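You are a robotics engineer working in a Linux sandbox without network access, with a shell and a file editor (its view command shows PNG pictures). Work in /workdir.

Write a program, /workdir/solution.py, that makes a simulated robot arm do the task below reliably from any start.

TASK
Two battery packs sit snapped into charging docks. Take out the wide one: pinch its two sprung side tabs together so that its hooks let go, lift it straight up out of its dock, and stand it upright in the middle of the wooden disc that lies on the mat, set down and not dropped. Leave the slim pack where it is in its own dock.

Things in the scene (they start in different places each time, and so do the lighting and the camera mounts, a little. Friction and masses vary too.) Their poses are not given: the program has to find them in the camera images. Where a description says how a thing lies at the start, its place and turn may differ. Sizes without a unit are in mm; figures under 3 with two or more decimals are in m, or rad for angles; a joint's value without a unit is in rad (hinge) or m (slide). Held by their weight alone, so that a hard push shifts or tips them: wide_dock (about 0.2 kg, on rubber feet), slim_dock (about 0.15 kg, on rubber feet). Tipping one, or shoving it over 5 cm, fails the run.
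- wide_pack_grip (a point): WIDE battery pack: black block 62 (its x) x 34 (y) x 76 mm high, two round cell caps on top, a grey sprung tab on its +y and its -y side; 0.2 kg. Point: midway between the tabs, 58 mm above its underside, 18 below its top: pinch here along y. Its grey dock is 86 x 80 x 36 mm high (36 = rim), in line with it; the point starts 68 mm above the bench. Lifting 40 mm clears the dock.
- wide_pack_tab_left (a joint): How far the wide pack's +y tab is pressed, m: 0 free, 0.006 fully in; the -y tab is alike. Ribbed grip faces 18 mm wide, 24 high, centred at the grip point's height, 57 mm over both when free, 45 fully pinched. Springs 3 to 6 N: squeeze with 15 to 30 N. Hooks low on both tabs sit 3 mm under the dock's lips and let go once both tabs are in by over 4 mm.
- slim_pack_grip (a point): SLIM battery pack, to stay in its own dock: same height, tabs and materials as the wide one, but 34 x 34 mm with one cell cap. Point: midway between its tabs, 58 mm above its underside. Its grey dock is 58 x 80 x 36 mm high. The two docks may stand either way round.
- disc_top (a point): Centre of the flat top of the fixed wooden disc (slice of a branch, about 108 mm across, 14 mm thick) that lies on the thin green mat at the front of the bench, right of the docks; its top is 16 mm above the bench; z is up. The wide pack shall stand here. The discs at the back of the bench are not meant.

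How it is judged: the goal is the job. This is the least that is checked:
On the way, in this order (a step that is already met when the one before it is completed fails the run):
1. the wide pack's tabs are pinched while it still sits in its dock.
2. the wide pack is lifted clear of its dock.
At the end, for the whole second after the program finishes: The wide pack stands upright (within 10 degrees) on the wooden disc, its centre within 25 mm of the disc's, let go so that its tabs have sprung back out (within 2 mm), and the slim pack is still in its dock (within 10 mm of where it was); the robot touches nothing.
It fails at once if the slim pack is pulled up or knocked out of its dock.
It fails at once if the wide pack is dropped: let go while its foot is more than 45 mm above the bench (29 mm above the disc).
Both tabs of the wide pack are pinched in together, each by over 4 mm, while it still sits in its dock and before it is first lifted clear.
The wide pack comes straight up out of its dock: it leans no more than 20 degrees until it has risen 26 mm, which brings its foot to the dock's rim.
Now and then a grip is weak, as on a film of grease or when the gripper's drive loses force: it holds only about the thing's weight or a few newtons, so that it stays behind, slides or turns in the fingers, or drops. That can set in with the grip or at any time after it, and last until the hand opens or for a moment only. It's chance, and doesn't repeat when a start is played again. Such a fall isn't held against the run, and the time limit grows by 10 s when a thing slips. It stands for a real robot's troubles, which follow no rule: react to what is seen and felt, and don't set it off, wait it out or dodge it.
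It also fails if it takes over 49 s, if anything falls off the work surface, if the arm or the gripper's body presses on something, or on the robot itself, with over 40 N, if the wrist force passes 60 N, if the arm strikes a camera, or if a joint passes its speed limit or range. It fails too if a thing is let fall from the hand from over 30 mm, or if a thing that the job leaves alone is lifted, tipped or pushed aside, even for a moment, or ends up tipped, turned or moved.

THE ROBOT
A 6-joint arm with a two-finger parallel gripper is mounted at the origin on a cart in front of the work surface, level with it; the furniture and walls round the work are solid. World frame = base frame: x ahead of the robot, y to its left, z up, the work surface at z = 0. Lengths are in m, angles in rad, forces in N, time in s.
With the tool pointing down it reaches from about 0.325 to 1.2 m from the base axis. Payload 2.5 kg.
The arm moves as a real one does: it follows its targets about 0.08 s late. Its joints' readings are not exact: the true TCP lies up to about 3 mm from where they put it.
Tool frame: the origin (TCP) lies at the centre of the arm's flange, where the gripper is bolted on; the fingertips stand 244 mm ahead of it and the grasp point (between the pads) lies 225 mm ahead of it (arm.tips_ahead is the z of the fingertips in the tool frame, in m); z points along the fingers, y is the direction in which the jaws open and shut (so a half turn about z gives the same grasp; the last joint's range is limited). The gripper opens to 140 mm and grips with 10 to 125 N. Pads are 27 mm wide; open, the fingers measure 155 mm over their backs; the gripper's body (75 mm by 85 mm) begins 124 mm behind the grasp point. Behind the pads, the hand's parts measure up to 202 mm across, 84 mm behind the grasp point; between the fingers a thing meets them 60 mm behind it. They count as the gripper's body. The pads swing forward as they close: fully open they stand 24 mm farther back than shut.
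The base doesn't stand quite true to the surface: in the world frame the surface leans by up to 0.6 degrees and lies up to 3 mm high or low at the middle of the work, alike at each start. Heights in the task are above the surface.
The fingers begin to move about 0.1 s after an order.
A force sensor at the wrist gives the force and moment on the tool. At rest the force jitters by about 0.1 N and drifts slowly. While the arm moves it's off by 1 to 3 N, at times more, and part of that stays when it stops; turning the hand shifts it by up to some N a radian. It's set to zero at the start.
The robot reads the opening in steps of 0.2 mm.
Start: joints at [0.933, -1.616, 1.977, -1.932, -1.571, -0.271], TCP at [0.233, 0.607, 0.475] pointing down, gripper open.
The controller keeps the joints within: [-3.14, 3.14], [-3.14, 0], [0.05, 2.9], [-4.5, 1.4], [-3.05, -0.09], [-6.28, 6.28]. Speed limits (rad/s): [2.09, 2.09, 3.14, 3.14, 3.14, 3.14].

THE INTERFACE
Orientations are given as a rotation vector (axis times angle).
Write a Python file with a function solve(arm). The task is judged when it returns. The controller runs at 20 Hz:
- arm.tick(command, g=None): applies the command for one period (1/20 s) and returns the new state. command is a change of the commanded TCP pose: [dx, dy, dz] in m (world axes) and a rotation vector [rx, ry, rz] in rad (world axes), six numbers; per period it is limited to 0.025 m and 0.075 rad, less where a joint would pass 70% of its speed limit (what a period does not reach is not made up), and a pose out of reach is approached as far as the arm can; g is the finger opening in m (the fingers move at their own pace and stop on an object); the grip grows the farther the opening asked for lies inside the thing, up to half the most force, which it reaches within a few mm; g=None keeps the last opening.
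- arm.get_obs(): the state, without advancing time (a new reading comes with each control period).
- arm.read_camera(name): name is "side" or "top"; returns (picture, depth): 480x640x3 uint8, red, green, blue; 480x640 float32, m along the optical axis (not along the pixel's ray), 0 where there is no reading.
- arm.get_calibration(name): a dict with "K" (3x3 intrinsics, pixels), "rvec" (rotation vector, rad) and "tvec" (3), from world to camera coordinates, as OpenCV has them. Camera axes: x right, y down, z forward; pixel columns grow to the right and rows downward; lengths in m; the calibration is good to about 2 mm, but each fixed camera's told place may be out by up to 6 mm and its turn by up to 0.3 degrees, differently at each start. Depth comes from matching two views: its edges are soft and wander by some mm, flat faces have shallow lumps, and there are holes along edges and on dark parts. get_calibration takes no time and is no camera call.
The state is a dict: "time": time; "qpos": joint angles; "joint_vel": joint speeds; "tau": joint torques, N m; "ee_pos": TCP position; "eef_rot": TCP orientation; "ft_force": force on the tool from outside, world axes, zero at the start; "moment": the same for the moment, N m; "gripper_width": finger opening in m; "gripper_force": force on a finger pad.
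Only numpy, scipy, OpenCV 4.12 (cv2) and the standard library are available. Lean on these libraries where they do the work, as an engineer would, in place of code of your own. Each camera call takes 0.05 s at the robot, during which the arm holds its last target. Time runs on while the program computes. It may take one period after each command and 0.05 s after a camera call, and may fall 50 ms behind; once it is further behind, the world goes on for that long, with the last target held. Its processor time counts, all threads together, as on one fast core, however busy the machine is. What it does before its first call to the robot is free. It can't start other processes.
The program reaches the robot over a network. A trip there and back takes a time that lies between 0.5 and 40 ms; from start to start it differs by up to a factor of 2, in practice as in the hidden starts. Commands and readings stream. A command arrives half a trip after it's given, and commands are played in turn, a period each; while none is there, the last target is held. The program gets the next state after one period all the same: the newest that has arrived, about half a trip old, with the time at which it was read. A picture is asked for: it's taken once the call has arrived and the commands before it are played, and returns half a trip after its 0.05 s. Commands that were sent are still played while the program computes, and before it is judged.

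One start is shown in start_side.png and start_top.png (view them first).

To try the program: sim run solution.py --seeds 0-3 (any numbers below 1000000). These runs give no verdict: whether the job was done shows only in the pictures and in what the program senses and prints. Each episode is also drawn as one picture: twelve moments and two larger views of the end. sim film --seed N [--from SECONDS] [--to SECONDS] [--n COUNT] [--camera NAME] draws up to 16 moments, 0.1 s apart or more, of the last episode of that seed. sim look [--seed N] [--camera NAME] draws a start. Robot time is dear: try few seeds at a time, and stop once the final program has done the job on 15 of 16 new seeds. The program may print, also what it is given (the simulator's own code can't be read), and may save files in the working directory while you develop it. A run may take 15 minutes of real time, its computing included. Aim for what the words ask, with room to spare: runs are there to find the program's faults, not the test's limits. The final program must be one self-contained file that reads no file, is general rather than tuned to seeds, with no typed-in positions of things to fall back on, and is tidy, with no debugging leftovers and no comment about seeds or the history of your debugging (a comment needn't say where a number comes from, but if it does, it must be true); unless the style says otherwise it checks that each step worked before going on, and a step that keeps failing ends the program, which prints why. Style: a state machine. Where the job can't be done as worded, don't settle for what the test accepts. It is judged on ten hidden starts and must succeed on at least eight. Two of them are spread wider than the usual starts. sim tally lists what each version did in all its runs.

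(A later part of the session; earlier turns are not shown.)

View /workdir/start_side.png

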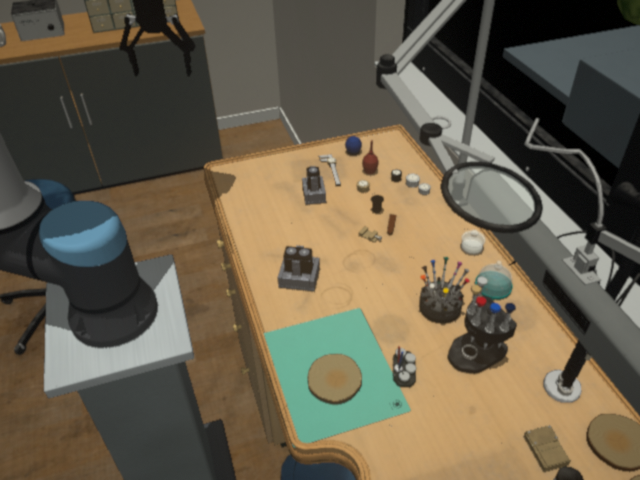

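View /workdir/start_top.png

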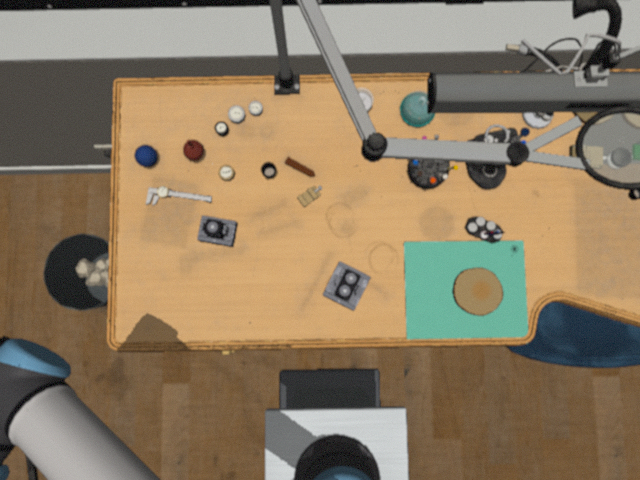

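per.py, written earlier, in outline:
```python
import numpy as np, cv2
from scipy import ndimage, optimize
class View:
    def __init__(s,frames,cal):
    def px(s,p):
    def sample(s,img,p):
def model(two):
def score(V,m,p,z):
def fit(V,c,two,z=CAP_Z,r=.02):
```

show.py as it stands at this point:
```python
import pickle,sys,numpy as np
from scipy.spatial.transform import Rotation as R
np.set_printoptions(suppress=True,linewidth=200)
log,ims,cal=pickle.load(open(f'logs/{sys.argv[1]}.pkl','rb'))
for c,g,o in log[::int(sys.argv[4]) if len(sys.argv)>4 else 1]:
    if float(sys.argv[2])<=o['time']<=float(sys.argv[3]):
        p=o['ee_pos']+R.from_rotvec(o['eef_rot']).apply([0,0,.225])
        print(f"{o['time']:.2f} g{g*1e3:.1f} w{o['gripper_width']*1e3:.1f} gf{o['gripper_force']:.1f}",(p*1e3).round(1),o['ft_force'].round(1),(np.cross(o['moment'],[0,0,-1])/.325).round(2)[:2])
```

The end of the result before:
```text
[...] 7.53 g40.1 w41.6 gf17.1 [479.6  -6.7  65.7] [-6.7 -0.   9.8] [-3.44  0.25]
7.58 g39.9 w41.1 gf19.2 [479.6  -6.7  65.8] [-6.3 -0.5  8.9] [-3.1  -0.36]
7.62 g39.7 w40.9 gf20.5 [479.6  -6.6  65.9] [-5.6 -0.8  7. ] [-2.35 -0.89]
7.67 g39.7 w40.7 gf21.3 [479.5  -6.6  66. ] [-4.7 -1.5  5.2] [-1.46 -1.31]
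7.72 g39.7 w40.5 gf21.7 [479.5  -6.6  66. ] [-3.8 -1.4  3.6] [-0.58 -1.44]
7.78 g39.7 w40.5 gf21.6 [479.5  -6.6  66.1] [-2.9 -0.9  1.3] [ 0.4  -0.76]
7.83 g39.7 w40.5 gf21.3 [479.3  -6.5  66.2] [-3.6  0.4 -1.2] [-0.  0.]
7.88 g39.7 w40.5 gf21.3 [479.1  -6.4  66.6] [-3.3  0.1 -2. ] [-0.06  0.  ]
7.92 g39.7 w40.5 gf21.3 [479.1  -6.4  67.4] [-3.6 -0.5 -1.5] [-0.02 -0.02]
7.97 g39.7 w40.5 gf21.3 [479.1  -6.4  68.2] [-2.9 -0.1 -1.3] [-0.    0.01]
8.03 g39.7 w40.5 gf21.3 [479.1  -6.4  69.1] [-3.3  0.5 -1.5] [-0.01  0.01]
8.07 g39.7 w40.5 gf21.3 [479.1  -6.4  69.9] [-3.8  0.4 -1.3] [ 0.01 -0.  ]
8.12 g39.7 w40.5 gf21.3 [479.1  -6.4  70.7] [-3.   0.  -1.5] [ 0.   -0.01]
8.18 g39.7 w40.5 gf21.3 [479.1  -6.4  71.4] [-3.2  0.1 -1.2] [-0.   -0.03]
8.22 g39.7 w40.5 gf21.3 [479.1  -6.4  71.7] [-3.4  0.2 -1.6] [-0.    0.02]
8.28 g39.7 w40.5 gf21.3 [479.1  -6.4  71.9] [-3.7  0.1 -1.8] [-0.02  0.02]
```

```bash
cd /workdir; sim run dev.py --seeds 2-9 | grep -v "APPROACH \[\|LOOK \[\|CENTRE \[\|PINCH \["
```

```text
seed 2: ran (20.55 s, 0.43 s of it while the program computed)
  peaks (forces smoothed over 0.04 s; joint_speed as a share of its limit): {'wrist_N': 14.7, 'joint_speed': 0.5}
  printed:
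    DBG seen [0.46205605 0.26674888] 2.537520961512282 [ 0.43 -0.31] [0.03205605 0.57674888]
    DBG cap 0.0458141396240933 0.12797092 -0.0031437417 [-3.55611162e-03 -2.76008493e-05]
    DBG touch 0.064236 -0.7583378249944502 0.3260850626975298
    DBG 7.53 LIFT [0.4563 0.2635 0.0678]
    DBG 8.98 CARRY [0.4563 0.2635 0.1278]
    DBG 12.28 LOWER [ 0.4242 -0.3132  0.1051]
    DBG contact 0.0002471296253257621
    DBG 15.38 RELEASE [ 0.4242 -0.3132  0.0683]
    DBG seen [ 0.42880379 -0.31375895] 2.5450152979047793 [ 0.43 -0.31] [-0.00119621 -0.00375895]
    Done: the wide pack stands on the disc.
    logs/97699.pkl
seed 3: ran (19.78 s, 0.28 s of it while the program computed)
  peaks (forces smoothed over 0.04 s; joint_speed as a share of its limit): {'wrist_N': 13.01, 'joint_speed': 0.43}
  printed:
    DBG seen [0.44175572 0.10751799] 2.9948006413430823 [ 0.41  -0.284] [0.03175572 0.39151799]
    DBG cap 0.045587775191316036 0.14802827 0.006666381 [0.00063945 0.00364941]
    DBG touch 0.05618 1.0705509513573703 0.48347278498113155
    DBG 7.42 LIFT [0.4424 0.1111 0.0663]
    DBG 8.88 CARRY [0.4424 0.1111 0.1263]
    DBG 11.22 LOWER [ 0.4106 -0.2804  0.1081]
    DBG contact -0.0023674312343419657
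    DBG 14.72 RELEASE [ 0.4106 -0.2804  0.0685]
    DBG seen [ 0.4097877  -0.28758595] 3.0003092651386103 [ 0.41  -0.284] [-0.0002123  -0.00358595]
    Done: the wide pack stands on the disc.
    logs/2318.pkl
seed 4: ran (20.05 s, 0.42 s of it while the program computed)
  peaks (forces smoothed over 0.04 s; joint_speed as a share of its limit): {'wrist_N': 10.96, 'joint_speed': 0.53}
  printed:
    DBG seen [0.48411022 0.16519307] 2.691481056412882 [ 0.398 -0.238] [0.08611022 0.40319307]
    DBG cap 0.04520915592207092 0.14108688 0.0022143656 [0.00509485 0.00033157]
    DBG touch 0.060208 -0.8849688444478438 0.3943065460771322
    DBG 7.64 LIFT [0.4885 0.164  0.0672]
    DBG 9.09 CARRY [0.4885 0.164  0.1272]
    DBG 11.69 LOWER [ 0.4023 -0.2392  0.1066]
    DBG contact -0.0015600012256178492
    DBG 14.99 RELEASE [ 0.4023 -0.2392  0.0688]
    DBG seen [ 0.39597113 -0.23709922] 2.6927468822428855 [ 0.398 -0.238] [-0.00202887  0.00090078]
    Done: the wide pack stands on the disc.
    logs/18464.pkl
seed 5: ran (20.66 s, 0.44 s of it while the program computed)
  peaks (forces smoothed over 0.04 s; joint_speed as a share of its limit): {'wrist_N': 11.5, 'joint_speed': 0.55}
  printed:
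    DBG seen [0.53929602 0.13375239] 2.70391101789078 [ 0.42  -0.344] [0.11929602 0.47775239]
    DBG cap 0.04460667100933307 0.13981864 -0.0076152156 [0.00219757 0.0008741 ]
    DBG touch 0.05936 -0.908075910808742 0.3875674121081829
    DBG 7.60 LIFT [0.541  0.1335 0.0667]
    DBG 9.05 CARRY [0.541  0.1335 0.1267]
    DBG 12.05 LOWER [ 0.4217 -0.3443  0.1068]
    DBG contact -0.0012957535085496713
    DBG 15.45 RELEASE [ 0.4217 -0.3443  0.0679]
    DBG seen [ 0.41859239 -0.34344855] 2.7010879720670196 [ 0.42  -0.344] [-0.00140761  0.00055145]
    Done: the wide pack stands on the disc.
    logs/12193.pkl
seed 6: ran (20.53 s, 0.3 s of it while the program computed)
  peaks (forces smoothed over 0.04 s; joint_speed as a share of its limit): {'wrist_N': 11.96, 'joint_speed': 0.39}
  printed:
    DBG seen [0.4742717  0.23944411] 2.9333886006304937 [ 0.41  -0.272] [0.0642717  0.51144411]
    DBG cap 0.04543390377132349 0.13222605 0.008229088 [0.00161049 0.00175544]
    DBG touch 0.05618 2.433601964613318 1.137266457080841
    DBG 7.42 LIFT [0.4758 0.2409 0.0671]
    DBG 8.87 CARRY [0.4758 0.2409 0.1271]
    DBG 11.92 LOWER [ 0.4115 -0.2706  0.1078]
    DBG contact -0.0023020824150352254
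    DBG 15.47 RELEASE [ 0.4115 -0.2706  0.0678]
    DBG seen [ 0.41101753 -0.27465165] 2.9360733482153565 [ 0.41  -0.272] [ 0.00101753 -0.00265165]
    Done: the wide pack stands on the disc.
    logs/23267.pkl
seed 7: ran (19.47 s, 0.25 s of it while the program computed)
  peaks (forces smoothed over 0.04 s; joint_speed as a share of its limit): {'wrist_N': 10.6, 'joint_speed': 0.39}
  printed:
    DBG seen [0.46050662 0.1646747 ] 0.06541323779317455 [ 0.424 -0.258] [0.03650662 0.4226747 ]
    DBG cap 0.04567497119920892 0.15490726 0.007895536 [0.00200031 0.00114754]
    DBG touch 0.05618 2.1126016946939847 0.9916097670793533
    DBG 7.33 LIFT [0.4625 0.1655 0.0669]
    DBG 8.78 CARRY [0.4625 0.1655 0.1269]
    DBG 11.33 LOWER [ 0.426  -0.2572  0.1059]
    DBG contact -0.00020935809126280958
    DBG 14.48 RELEASE [ 0.426  -0.2572  0.0686]
    DBG seen [ 0.42466069 -0.25896301] 0.06729197587101127 [ 0.424 -0.258] [ 0.00066069 -0.00096301]
    Done: the wide pack stands on the disc.
    logs/74099.pkl
seed 8: ran (20.54 s, 0.38 s of it while the program computed)
  peaks (forces smoothed over 0.04 s; joint_speed as a share of its limit): {'wrist_N': 12.86, 'joint_speed': 0.38}
  printed:
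    DBG seen [0.44391912 0.2858247 ] 0.28919712354812577 [ 0.428 -0.34 ] [0.01591912 0.6258247 ]
    DBG cap 0.0458141396240933 0.12588555 -0.014994494 [0.00029588 0.00298832]
    DBG touch 0.0583 1.7362903891940054 0.8175916224718094
    DBG 7.03 LIFT [0.4445 0.2877 0.0683]
    DBG 8.48 CARRY [0.4445 0.2877 0.1283]
    DBG 12.08 LOWER [ 0.4286 -0.3381  0.107 ]
    DBG contact -0.0005405659768838583
    DBG 15.38 RELEASE [ 0.4286 -0.3381  0.0684]
    DBG seen [ 0.42641015 -0.34260774] 0.28639807733126965 [ 0.428 -0.34 ] [-0.00158985 -0.00260774]
    Done: the wide pack stands on the disc.
    logs/77233.pkl
seed 9: ran (19.96 s, 0.38 s of it while the program computed)
  peaks (forces smoothed over 0.04 s; joint_speed as a share of its limit): {'wrist_N': 13.1, 'joint_speed': 0.39}
  printed:
    DBG seen [0.56208256 0.08131885] 0.599789479066616 [ 0.412 -0.272] [0.15008256 0.35331885]
    DBG cap 0.04485218479273398 0.12628597 0.002143432 [-0.00508861 -0.00261203]
    DBG touch 0.059148 -0.9394523647923159 0.4225641768425703
    DBG 7.65 LIFT [0.5561 0.08   0.0661]
    DBG 9.10 CARRY [0.5561 0.08   0.1261]
    DBG 11.50 LOWER [ 0.406  -0.2733  0.1071]
    DBG contact -0.0013524008781501257
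    DBG 14.90 RELEASE [ 0.406  -0.2733  0.068 ]
    DBG seen [ 0.41083642 -0.27365922] 0.5948740847987194 [ 0.412 -0.272] [-0.00116358 -0.00165922]
    Done: the wide pack stands on the disc.
    logs/55145.pkl
seed 2 drawn, picture: /workdir/pics/film_17_2.png
seed 3 drawn, picture: /workdir/pics/film_17_3.png
seed 4 drawn, picture: /workdir/pics/film_17_4.png
seed 5 drawn, picture: /workdir/pics/film_17_5.png
seed 6 drawn, picture: /workdir/pics/film_17_6.png
seed 7 drawn, picture: /workdir/pics/film_17_7.png
seed 8 drawn, picture: /workdir/pics/film_17_8.png
seed 9 drawn, picture: /workdir/pics/film_17_9.png
8 run
```

```bash
cd /workdir; cat > anom.py <<'E'
import pickle,glob,numpy as np,sys,os
for f in sorted(glob.glob('logs/*.pkl'),key=os.path.getmtime)[-int(sys.argv[1]):]:
    log=pickle.load(open(f,'rb'))[0]
    r=np.array([(o['gripper_force'],o['gripper_width']*1e3,g*1e3) for c,g,o in log if g<.0401])[4:]
    print(f,len(r),r.min(0).round(1),r.max(0).round(1))
E
python3 anom.py 10
cat > inj.py <<'E'
def inject(s,g):
    if not s.log:s.n=0;return g
    o=s.log[-1][2]
    if s.n==0 and o['gripper_force']>15 and o['ee_pos'][1]<YDROP and o['ee_pos'][2]>.32:s.n=1
    if s.n==1:
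        if g>.05:s.n=2
        return .062
    return g
E
(cat solution.py wrap.py inj.py; echo YDROP=-0.02) > dev.py; sim run dev.py --seeds 2,5,9 | grep -v "APPROACH \[\|LOOK \[\|CENTRE \[\|PINCH \["
```

```text
logs/86401.pkl 124 [21.3 40.5 39.7] [24.  40.5 39.7]
logs/53421.pkl 182 [21.4 40.5 39.7] [24.1 40.5 39.7]
logs/2318.pkl 146 [21.2 40.5 39.7] [24.2 40.5 39.7]
logs/97699.pkl 157 [21.4 40.5 39.7] [24.5 40.5 39.7]
logs/12193.pkl 157 [21.4 40.5 39.7] [23.7 40.5 39.7]
logs/18464.pkl 147 [21.3 40.5 39.7] [23.8 40.5 39.7]
logs/77233.pkl 167 [21.3 40.5 39.7] [24.1 40.5 39.7]
logs/23267.pkl 161 [21.2 40.5 39.7] [24.  40.5 39.7]
logs/74099.pkl 143 [21.3 40.5 39.7] [23.6 40.5 39.7]
logs/55145.pkl 145 [21.2 40.5 39.7] [24.2 40.7 39.7]
seed 2: ran (32.38 s, 0.51 s of it while the program computed)
  peaks (forces smoothed over 0.04 s; joint_speed as a share of its limit): {'wrist_N': 14.71, 'joint_speed': 0.6}
  printed:
    DBG seen [0.46205605 0.26674888] 2.537520961512282 [ 0.43 -0.31] [0.03205605 0.57674888]
    DBG cap 0.04579676669880743 0.12808639 -0.003934142 [-3.58552132e-03 -2.48899681e-05]
    DBG touch 0.064236 -0.8346343224326979 0.3606964834034443
    DBG 7.47 LIFT [0.4562 0.2635 0.0678]
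    DBG 8.93 CARRY [0.4562 0.2635 0.1278]
    10.9 s, CARRY: the pack has left the fingers
    DBG 10.88 RELEASE [ 0.4242 -0.0805  0.1044]
    DBG seen [ 0.38771982 -0.07539845] 0.3280010844716471 [ 0.43 -0.31] [-0.04228018  0.23460155]
    DBG cap 0.044538828124428505 0.15180123 0.09658523 [-0.00357237 -0.00220716]
    DBG touch 0.055332 0.19714381263763248 2.806110307574272
    DBG 21.24 LIFT [ 0.384  -0.0771  0.0545]
    DBG 22.59 CARRY [ 0.384  -0.0771  0.1045]
    DBG 24.19 LOWER [ 0.4262 -0.3117  0.1055]
    DBG contact 0.0008834570873708786
    DBG 27.24 RELEASE [ 0.4262 -0.3117  0.0691]
    DBG seen [ 0.43030083 -0.31303756] 0.32750133757761246 [ 0.43 -0.31] [ 0.00030083 -0.00303756]
    Done: the wide pack stands on the disc.
    logs/97699.pkl
seed 5: ran (16.47 s, 0.72 s of it while the program computed)
  peaks (forces smoothed over 0.04 s; joint_speed as a share of its limit): {'wrist_N': 10.6, 'joint_speed': 0.55}
  printed:
    DBG seen [0.53929602 0.13375239] 2.70391101789078 [ 0.42  -0.344] [0.11929602 0.47775239]
    DBG cap 0.04460667100933307 0.13981864 -0.0076152156 [0.00219757 0.0008741 ]
    DBG touch 0.05936 -0.9111715962054565 0.38714119233191013
    DBG 7.54 LIFT [0.5409 0.1335 0.0667]
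    DBG 8.99 CARRY [0.5409 0.1335 0.1267]
    10.5 s, CARRY: the pack has left the fingers
    DBG 10.54 RELEASE [ 0.4217 -0.0925  0.1052]
    13.6 s, LOOK: no upright wide pack seen
    13.6 s, LOOK: no upright wide pack seen
    13.6 s, LOOK: no upright wide pack seen
    13.6 s, LOOK: no upright wide pack seen
    Giving up: LOOK failed 4 times.
    logs/12193.pkl
seed 9: ran (15.97 s, 0.68 s of it while the program computed)
  peaks (forces smoothed over 0.04 s; joint_speed as a share of its limit): {'wrist_N': 11.79, 'joint_speed': 0.43}
  printed:
    DBG seen [0.56208256 0.08131885] 0.599789479066616 [ 0.412 -0.272] [0.15008256 0.35331885]
    DBG cap 0.04484153823212363 0.12623803 0.000584625 [-0.00509767 -0.00259839]
    DBG touch 0.059148 -0.9854958988126548 0.4475200641900301
    DBG 7.58 LIFT [0.5561 0.08   0.0661]
    DBG 9.03 CARRY [0.5561 0.08   0.1261]
    10.2 s, CARRY: the pack has left the fingers
    DBG 10.23 RELEASE [ 0.4268 -0.0718  0.105 ]
    13.3 s, LOOK: no upright wide pack seen
    13.3 s, LOOK: no upright wide pack seen
    13.3 s, LOOK: no upright wide pack seen
    13.3 s, LOOK: no upright wide pack seen
    Giving up: LOOK failed 4 times.
    logs/55145.pkl
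seed 2 drawn, picture: /workdir/pics/film_20_2.png
seed 5 drawn, picture: /workdir/pics/film_20_5.png
seed 9 drawn, picture: /workdir/pics/film_20_9.png
3 run
```

```bash
cd /workdir; cat > z3.py <<'E'
import pickle,cv2,numpy as np,sys
from per import *
rows=[]
for f in sys.argv[1:]:
    log,ims,cal=pickle.load(open(f'logs/{f}.pkl','rb'))
    V=View([i[2] for i in ims if i[0]=='top'][-3:],cal['top'])
    sl=np.s_[220:350,320:520]
    h=cv2.applyColorMap(np.clip(np.nan_to_num(V.h+.01)/.09*255,0,255).astype('u1'),cv2.COLORMAP_TURBO)
    rows.append(cv2.resize(np.hstack([(255*(V.rgb[...,::-1]/255)**.7).astype('u1')[sl],h[sl]]),None,fx=4,fy=4,interpolation=cv2.INTER_CUBIC))
cv2.imwrite('pics/z.png',np.vstack(rows))
E
python3 z3.py 12193 55145; sim film --seed 5 --from 10.1 --to 11.2 --n 12
```

View /workdir/pics/z.png

```text
picture: /workdir/pics/part_0_5.png
```

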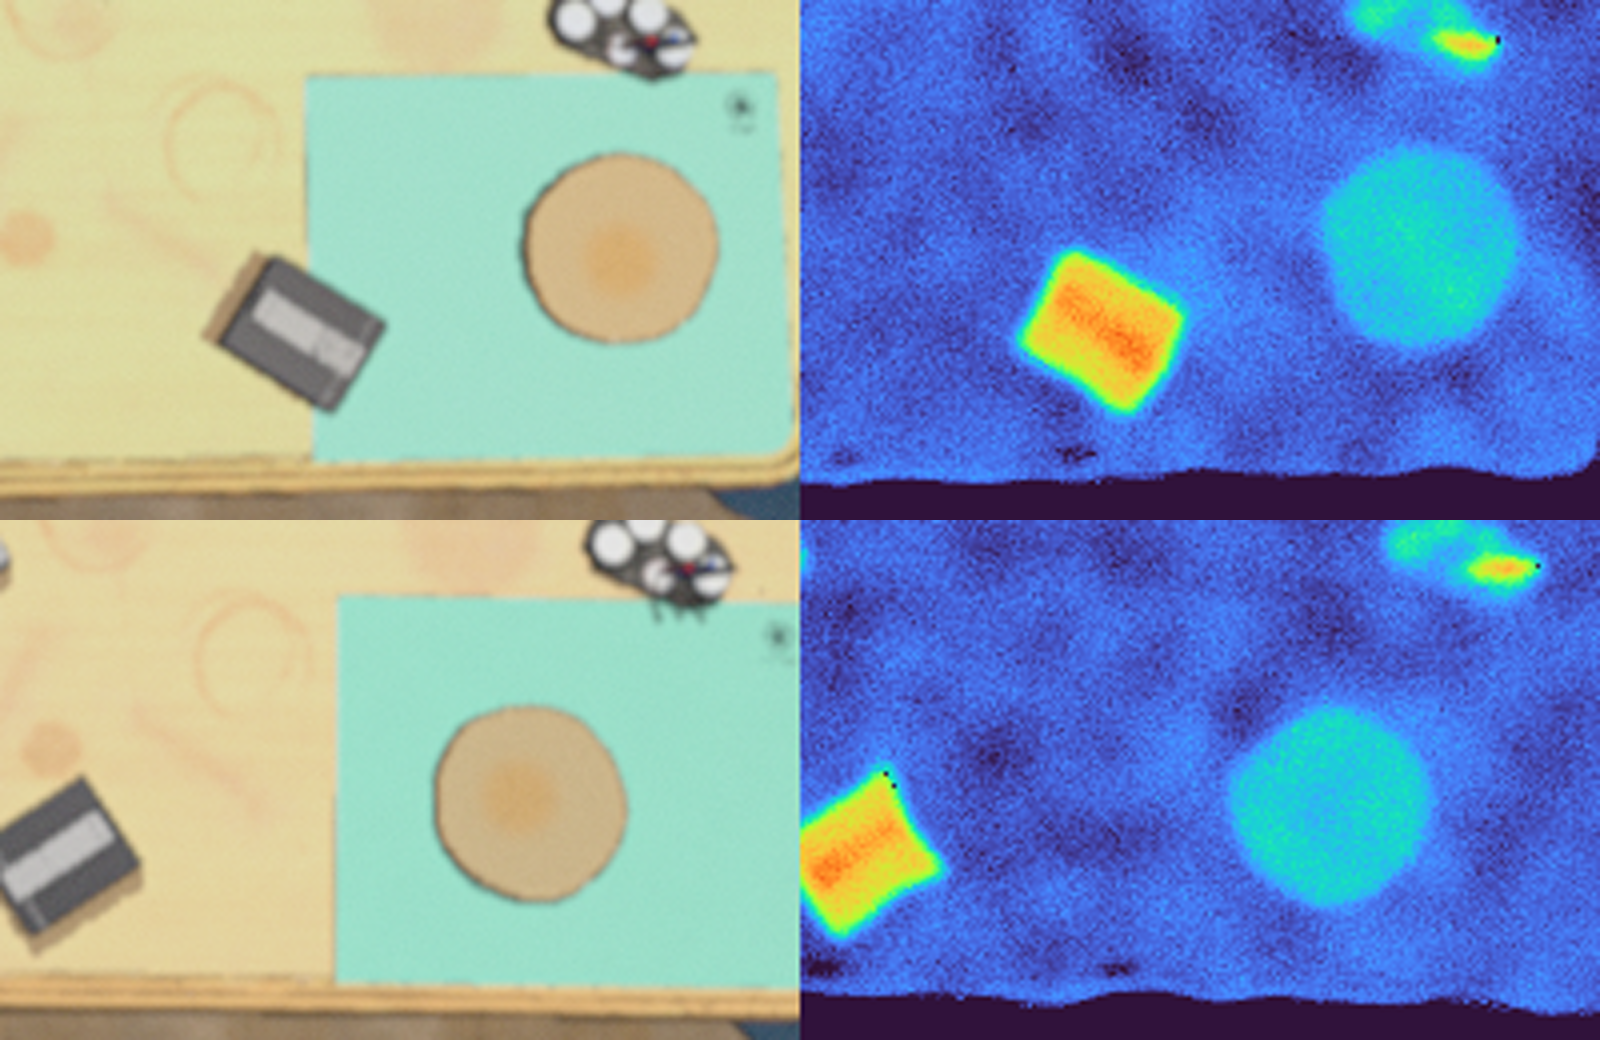

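View /workdir/pics/part_0_5.png

```bash
cd /workdir; cat > z4.py <<'E'
import pickle,cv2,numpy as np,sys
from per import *
np.set_printoptions(linewidth=250,precision=0,suppress=True)
rows=[]
for f in sys.argv[1:]:
    log,ims,cal=pickle.load(open(f'logs/{f}.pkl','rb'))
    V=View([i[2] for i in ims if i[0]=='top'][-3:],cal['top'])
    m=(V.h>.03)&(V.h<.08)&(V.P[...,0]>.3)&(V.P[...,0]<.5)&(V.P[...,1]<0)&(V.P[...,1]>-.3)
    p=V.P[m][:,:2];c=p.mean(0);a=np.linalg.eigh(np.cov(p.T))[1][:,1];b=np.array([-a[1],a[0]])
    s,t=np.meshgrid(np.arange(-60,60,.2)/1e3,np.arange(-50,50,.2)/1e3)
    G=np.dstack([c+s[...,None]*a+t[...,None]*b,np.full(s.shape,.05)])
    im=V.sample(V.rgb,G);h=V.sample(np.nan_to_num(V.h).astype('f4'),G)
    print(c,a);print(im.mean(2)[230:270,::10].mean(0));print(im.mean(2)[np.r_[130:180,320:370],::10].mean(0));print(h[230:270,::10].mean(0)*1e3);print(h[np.r_[130:180,320:370],::10].mean(0)*1e3)
    rows.append(np.clip(im[...,::-1],0,255).astype('u1'))
cv2.imwrite('pics/z.png',np.hstack(rows))
E
python3 z4.py 12193 55145; python3 show.py 12193 10.1 10.9
```

View /workdir/pics/z.png

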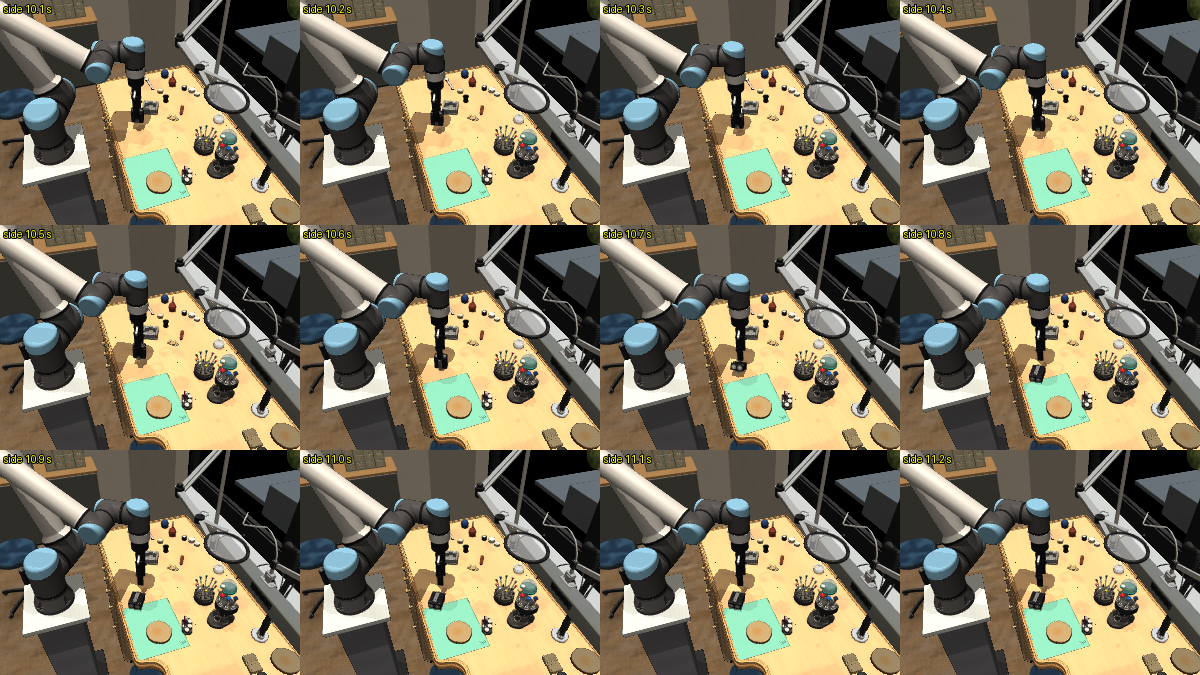

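```text
[ 0. -0.] [1. 1.]
[176. 176. 176. 177. 177. 177. 177. 178. 179. 173. 147. 106. 100. 133. 155. 159. 156. 157. 160. 160. 158. 154. 151. 152. 151. 151. 159. 167. 169. 169. 168. 168. 166. 167. 168. 168. 167. 168. 168. 167. 164. 160. 163. 162. 142.  99.  62.  49.  45.
  65.  94. 108. 109. 115. 137. 163. 178. 180. 179. 178.]
[177. 177. 177. 177. 177. 177. 177. 178. 175. 161. 139. 113.  91.  80.  81.  84.  83.  80.  76.  75.  74.  74.  74.  74.  75.  74.  74.  74.  74.  74.  74.  75.  74.  74.  74.  75.  74.  73.  75.  74.  75.  74.  74.  75.  75.  74.  68.  61.  66.
  82. 102. 118. 128. 141. 159. 174. 180. 181. 181. 181.]
[ 1.  0. -1. -1.  2.  0.  1.  4. 11. 17. 26. 35. 44. 48. 53. 54. 56. 57. 57. 57. 58. 57. 58. 57. 56. 56. 58. 57. 57. 55. 55. 56. 54. 54. 56. 55. 54. 55. 53. 54. 53. 54. 55. 55. 54. 54. 51. 48. 40. 32. 27. 15.  9.  4.  2.  1.  0.  2. -1. -1.]
[ 3.  1.  1.  3.  1.  1.  2.  4.  6. 10. 17. 24. 31. 37. 41. 45. 48. 48. 48. 47. 47. 48. 47. 47. 48. 46. 47. 46. 46. 46. 45. 46. 45. 46. 46. 47. 46. 46. 47. 47. 48. 47. 47. 46. 45. 45. 42. 39. 33. 28. 22. 14. 10.  5.  3.  1.  1.  1.  2.  0.]
[ 0. -0.] [-1.  0.]
[177. 175. 174. 173. 172. 174. 176. 178. 177. 164. 138. 108.  83.  71.  65.  64.  65.  66.  64.  63.  71.  93. 121. 146. 164. 172. 174. 172. 171. 172. 172. 167. 155. 131. 100.  75.  62.  59.  60.  62.  61.  60.  60.  58.  59.  67.  79.  96. 109.
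 117. 128. 143. 159. 172. 179. 181. 182. 181. 180. 180.]
[174. 174. 174. 172. 171. 171. 171. 171. 171. 172. 174. 177. 180. 180. 177. 168. 154. 138. 127. 120. 115. 110. 104.  96.  90.  86.  87.  89.  95. 103. 108. 113. 116. 115. 115. 115. 115. 113. 109. 103.  97.  91.  88.  90.  95. 101. 108. 115. 120.
 123. 125. 128. 134. 139. 144. 148. 150. 155. 164. 172.]
[ 3.  3.  4.  6.  6.  6. 10. 14. 17. 17. 24. 35. 39. 41. 43. 45. 46. 45. 45. 47. 48. 49. 49. 52. 52. 54. 53. 53. 51. 51. 50. 47. 47. 47. 45. 43. 44. 44. 44. 44. 44. 42. 39. 36. 31. 27. 21. 14. 11.  7.  3.  2. -0.  1.  1.  1.  1.  0.  0.  2.]
[ 1.  1.  1.  1.  1.  2.  1.  1.  2.  2.  1.  1.  2.  4.  7. 10. 13. 17. 20. 23. 24. 25. 26. 27. 30. 32. 35. 38. 41. 45. 46. 48. 50. 50. 50. 50. 48. 46. 44. 40. 35. 31. 28. 25. 24. 23. 22. 22. 22. 21. 20. 18. 15. 13. 10.  7.  3.  2.  1.  0.]
10.14 g39.7 w40.5 gf21.4 [430.5   7.  107.7] [-0.7 -1.3 -1.3] [-0.43 -0.22]
10.19 g39.7 w40.5 gf21.4 [427.1  -2.1 106.6] [-1.2 -1.4 -1.9] [-0.45 -0.3 ]
10.24 g39.7 w40.5 gf21.4 [424.6 -11.5 105.9] [-2.1 -3.4 -2.9] [-0.51 -0.33]
10.29 g39.7 w40.5 gf21.4 [423.1 -21.2 105.7] [-2.8 -2.4 -3.2] [-0.31 -0.42]
10.34 g62.0 w40.5 gf21.4 [422.2 -31.  105.5] [-2.1 -1.5 -0.7] [-0.35 -0.46]
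10.39 g62.0 w40.5 gf21.4 [421.8 -40.9 105.4] [-1.5 -2.7 -1.8] [-0.17 -0.49]
10.44 g62.0 w42.8 gf8.0 [421.7 -50.8 105.4] [-2.5 -1.  -0.5] [-0.31 -0.5 ]
10.49 g62.0 w54.5 gf2.9 [421.6 -60.7 105.3] [-1.3 -1.4 -1.3] [-0.25 -0.3 ]
10.54 g62.0 w61.7 gf0.0 [421.7 -70.6 105.3] [-0.6 -2.6  0.1] [-0.12 -0.5 ]
10.59 g62.0 w61.9 gf0.0 [421.7 -80.5 105.3] [-1.2 -2.4  0.4] [-0.17 -0.44]
10.64 g62.0 w61.9 gf0.0 [421.8 -88.7 105.3] [-0.4 -4.9 -0.4] [-0.12 -2.22]
10.69 g62.0 w61.9 gf0.0 [421.8 -91.9 105.3] [-1.3 -3.6 -0.2] [-0.07 -1.15]
10.74 g62.0 w61.9 gf0.0 [421.7 -92.6 105.2] [-0.7 -2.6  0. ] [-0.15 -0.68]
10.79 g54.7 w61.9 gf0.0 [421.7 -92.7 105.2] [-0.7 -2.5  0.1] [-0.14 -0.54]
10.84 g57.7 w61.9 gf0.0 [421.6 -92.6 105.2] [-0.9 -2.3  0.3] [-0.12 -0.5 ]
10.89 g60.7 w59.6 gf0.0 [421.6 -92.6 105.2] [-1.  -2.4  0.3] [-0.11 -0.51]
```

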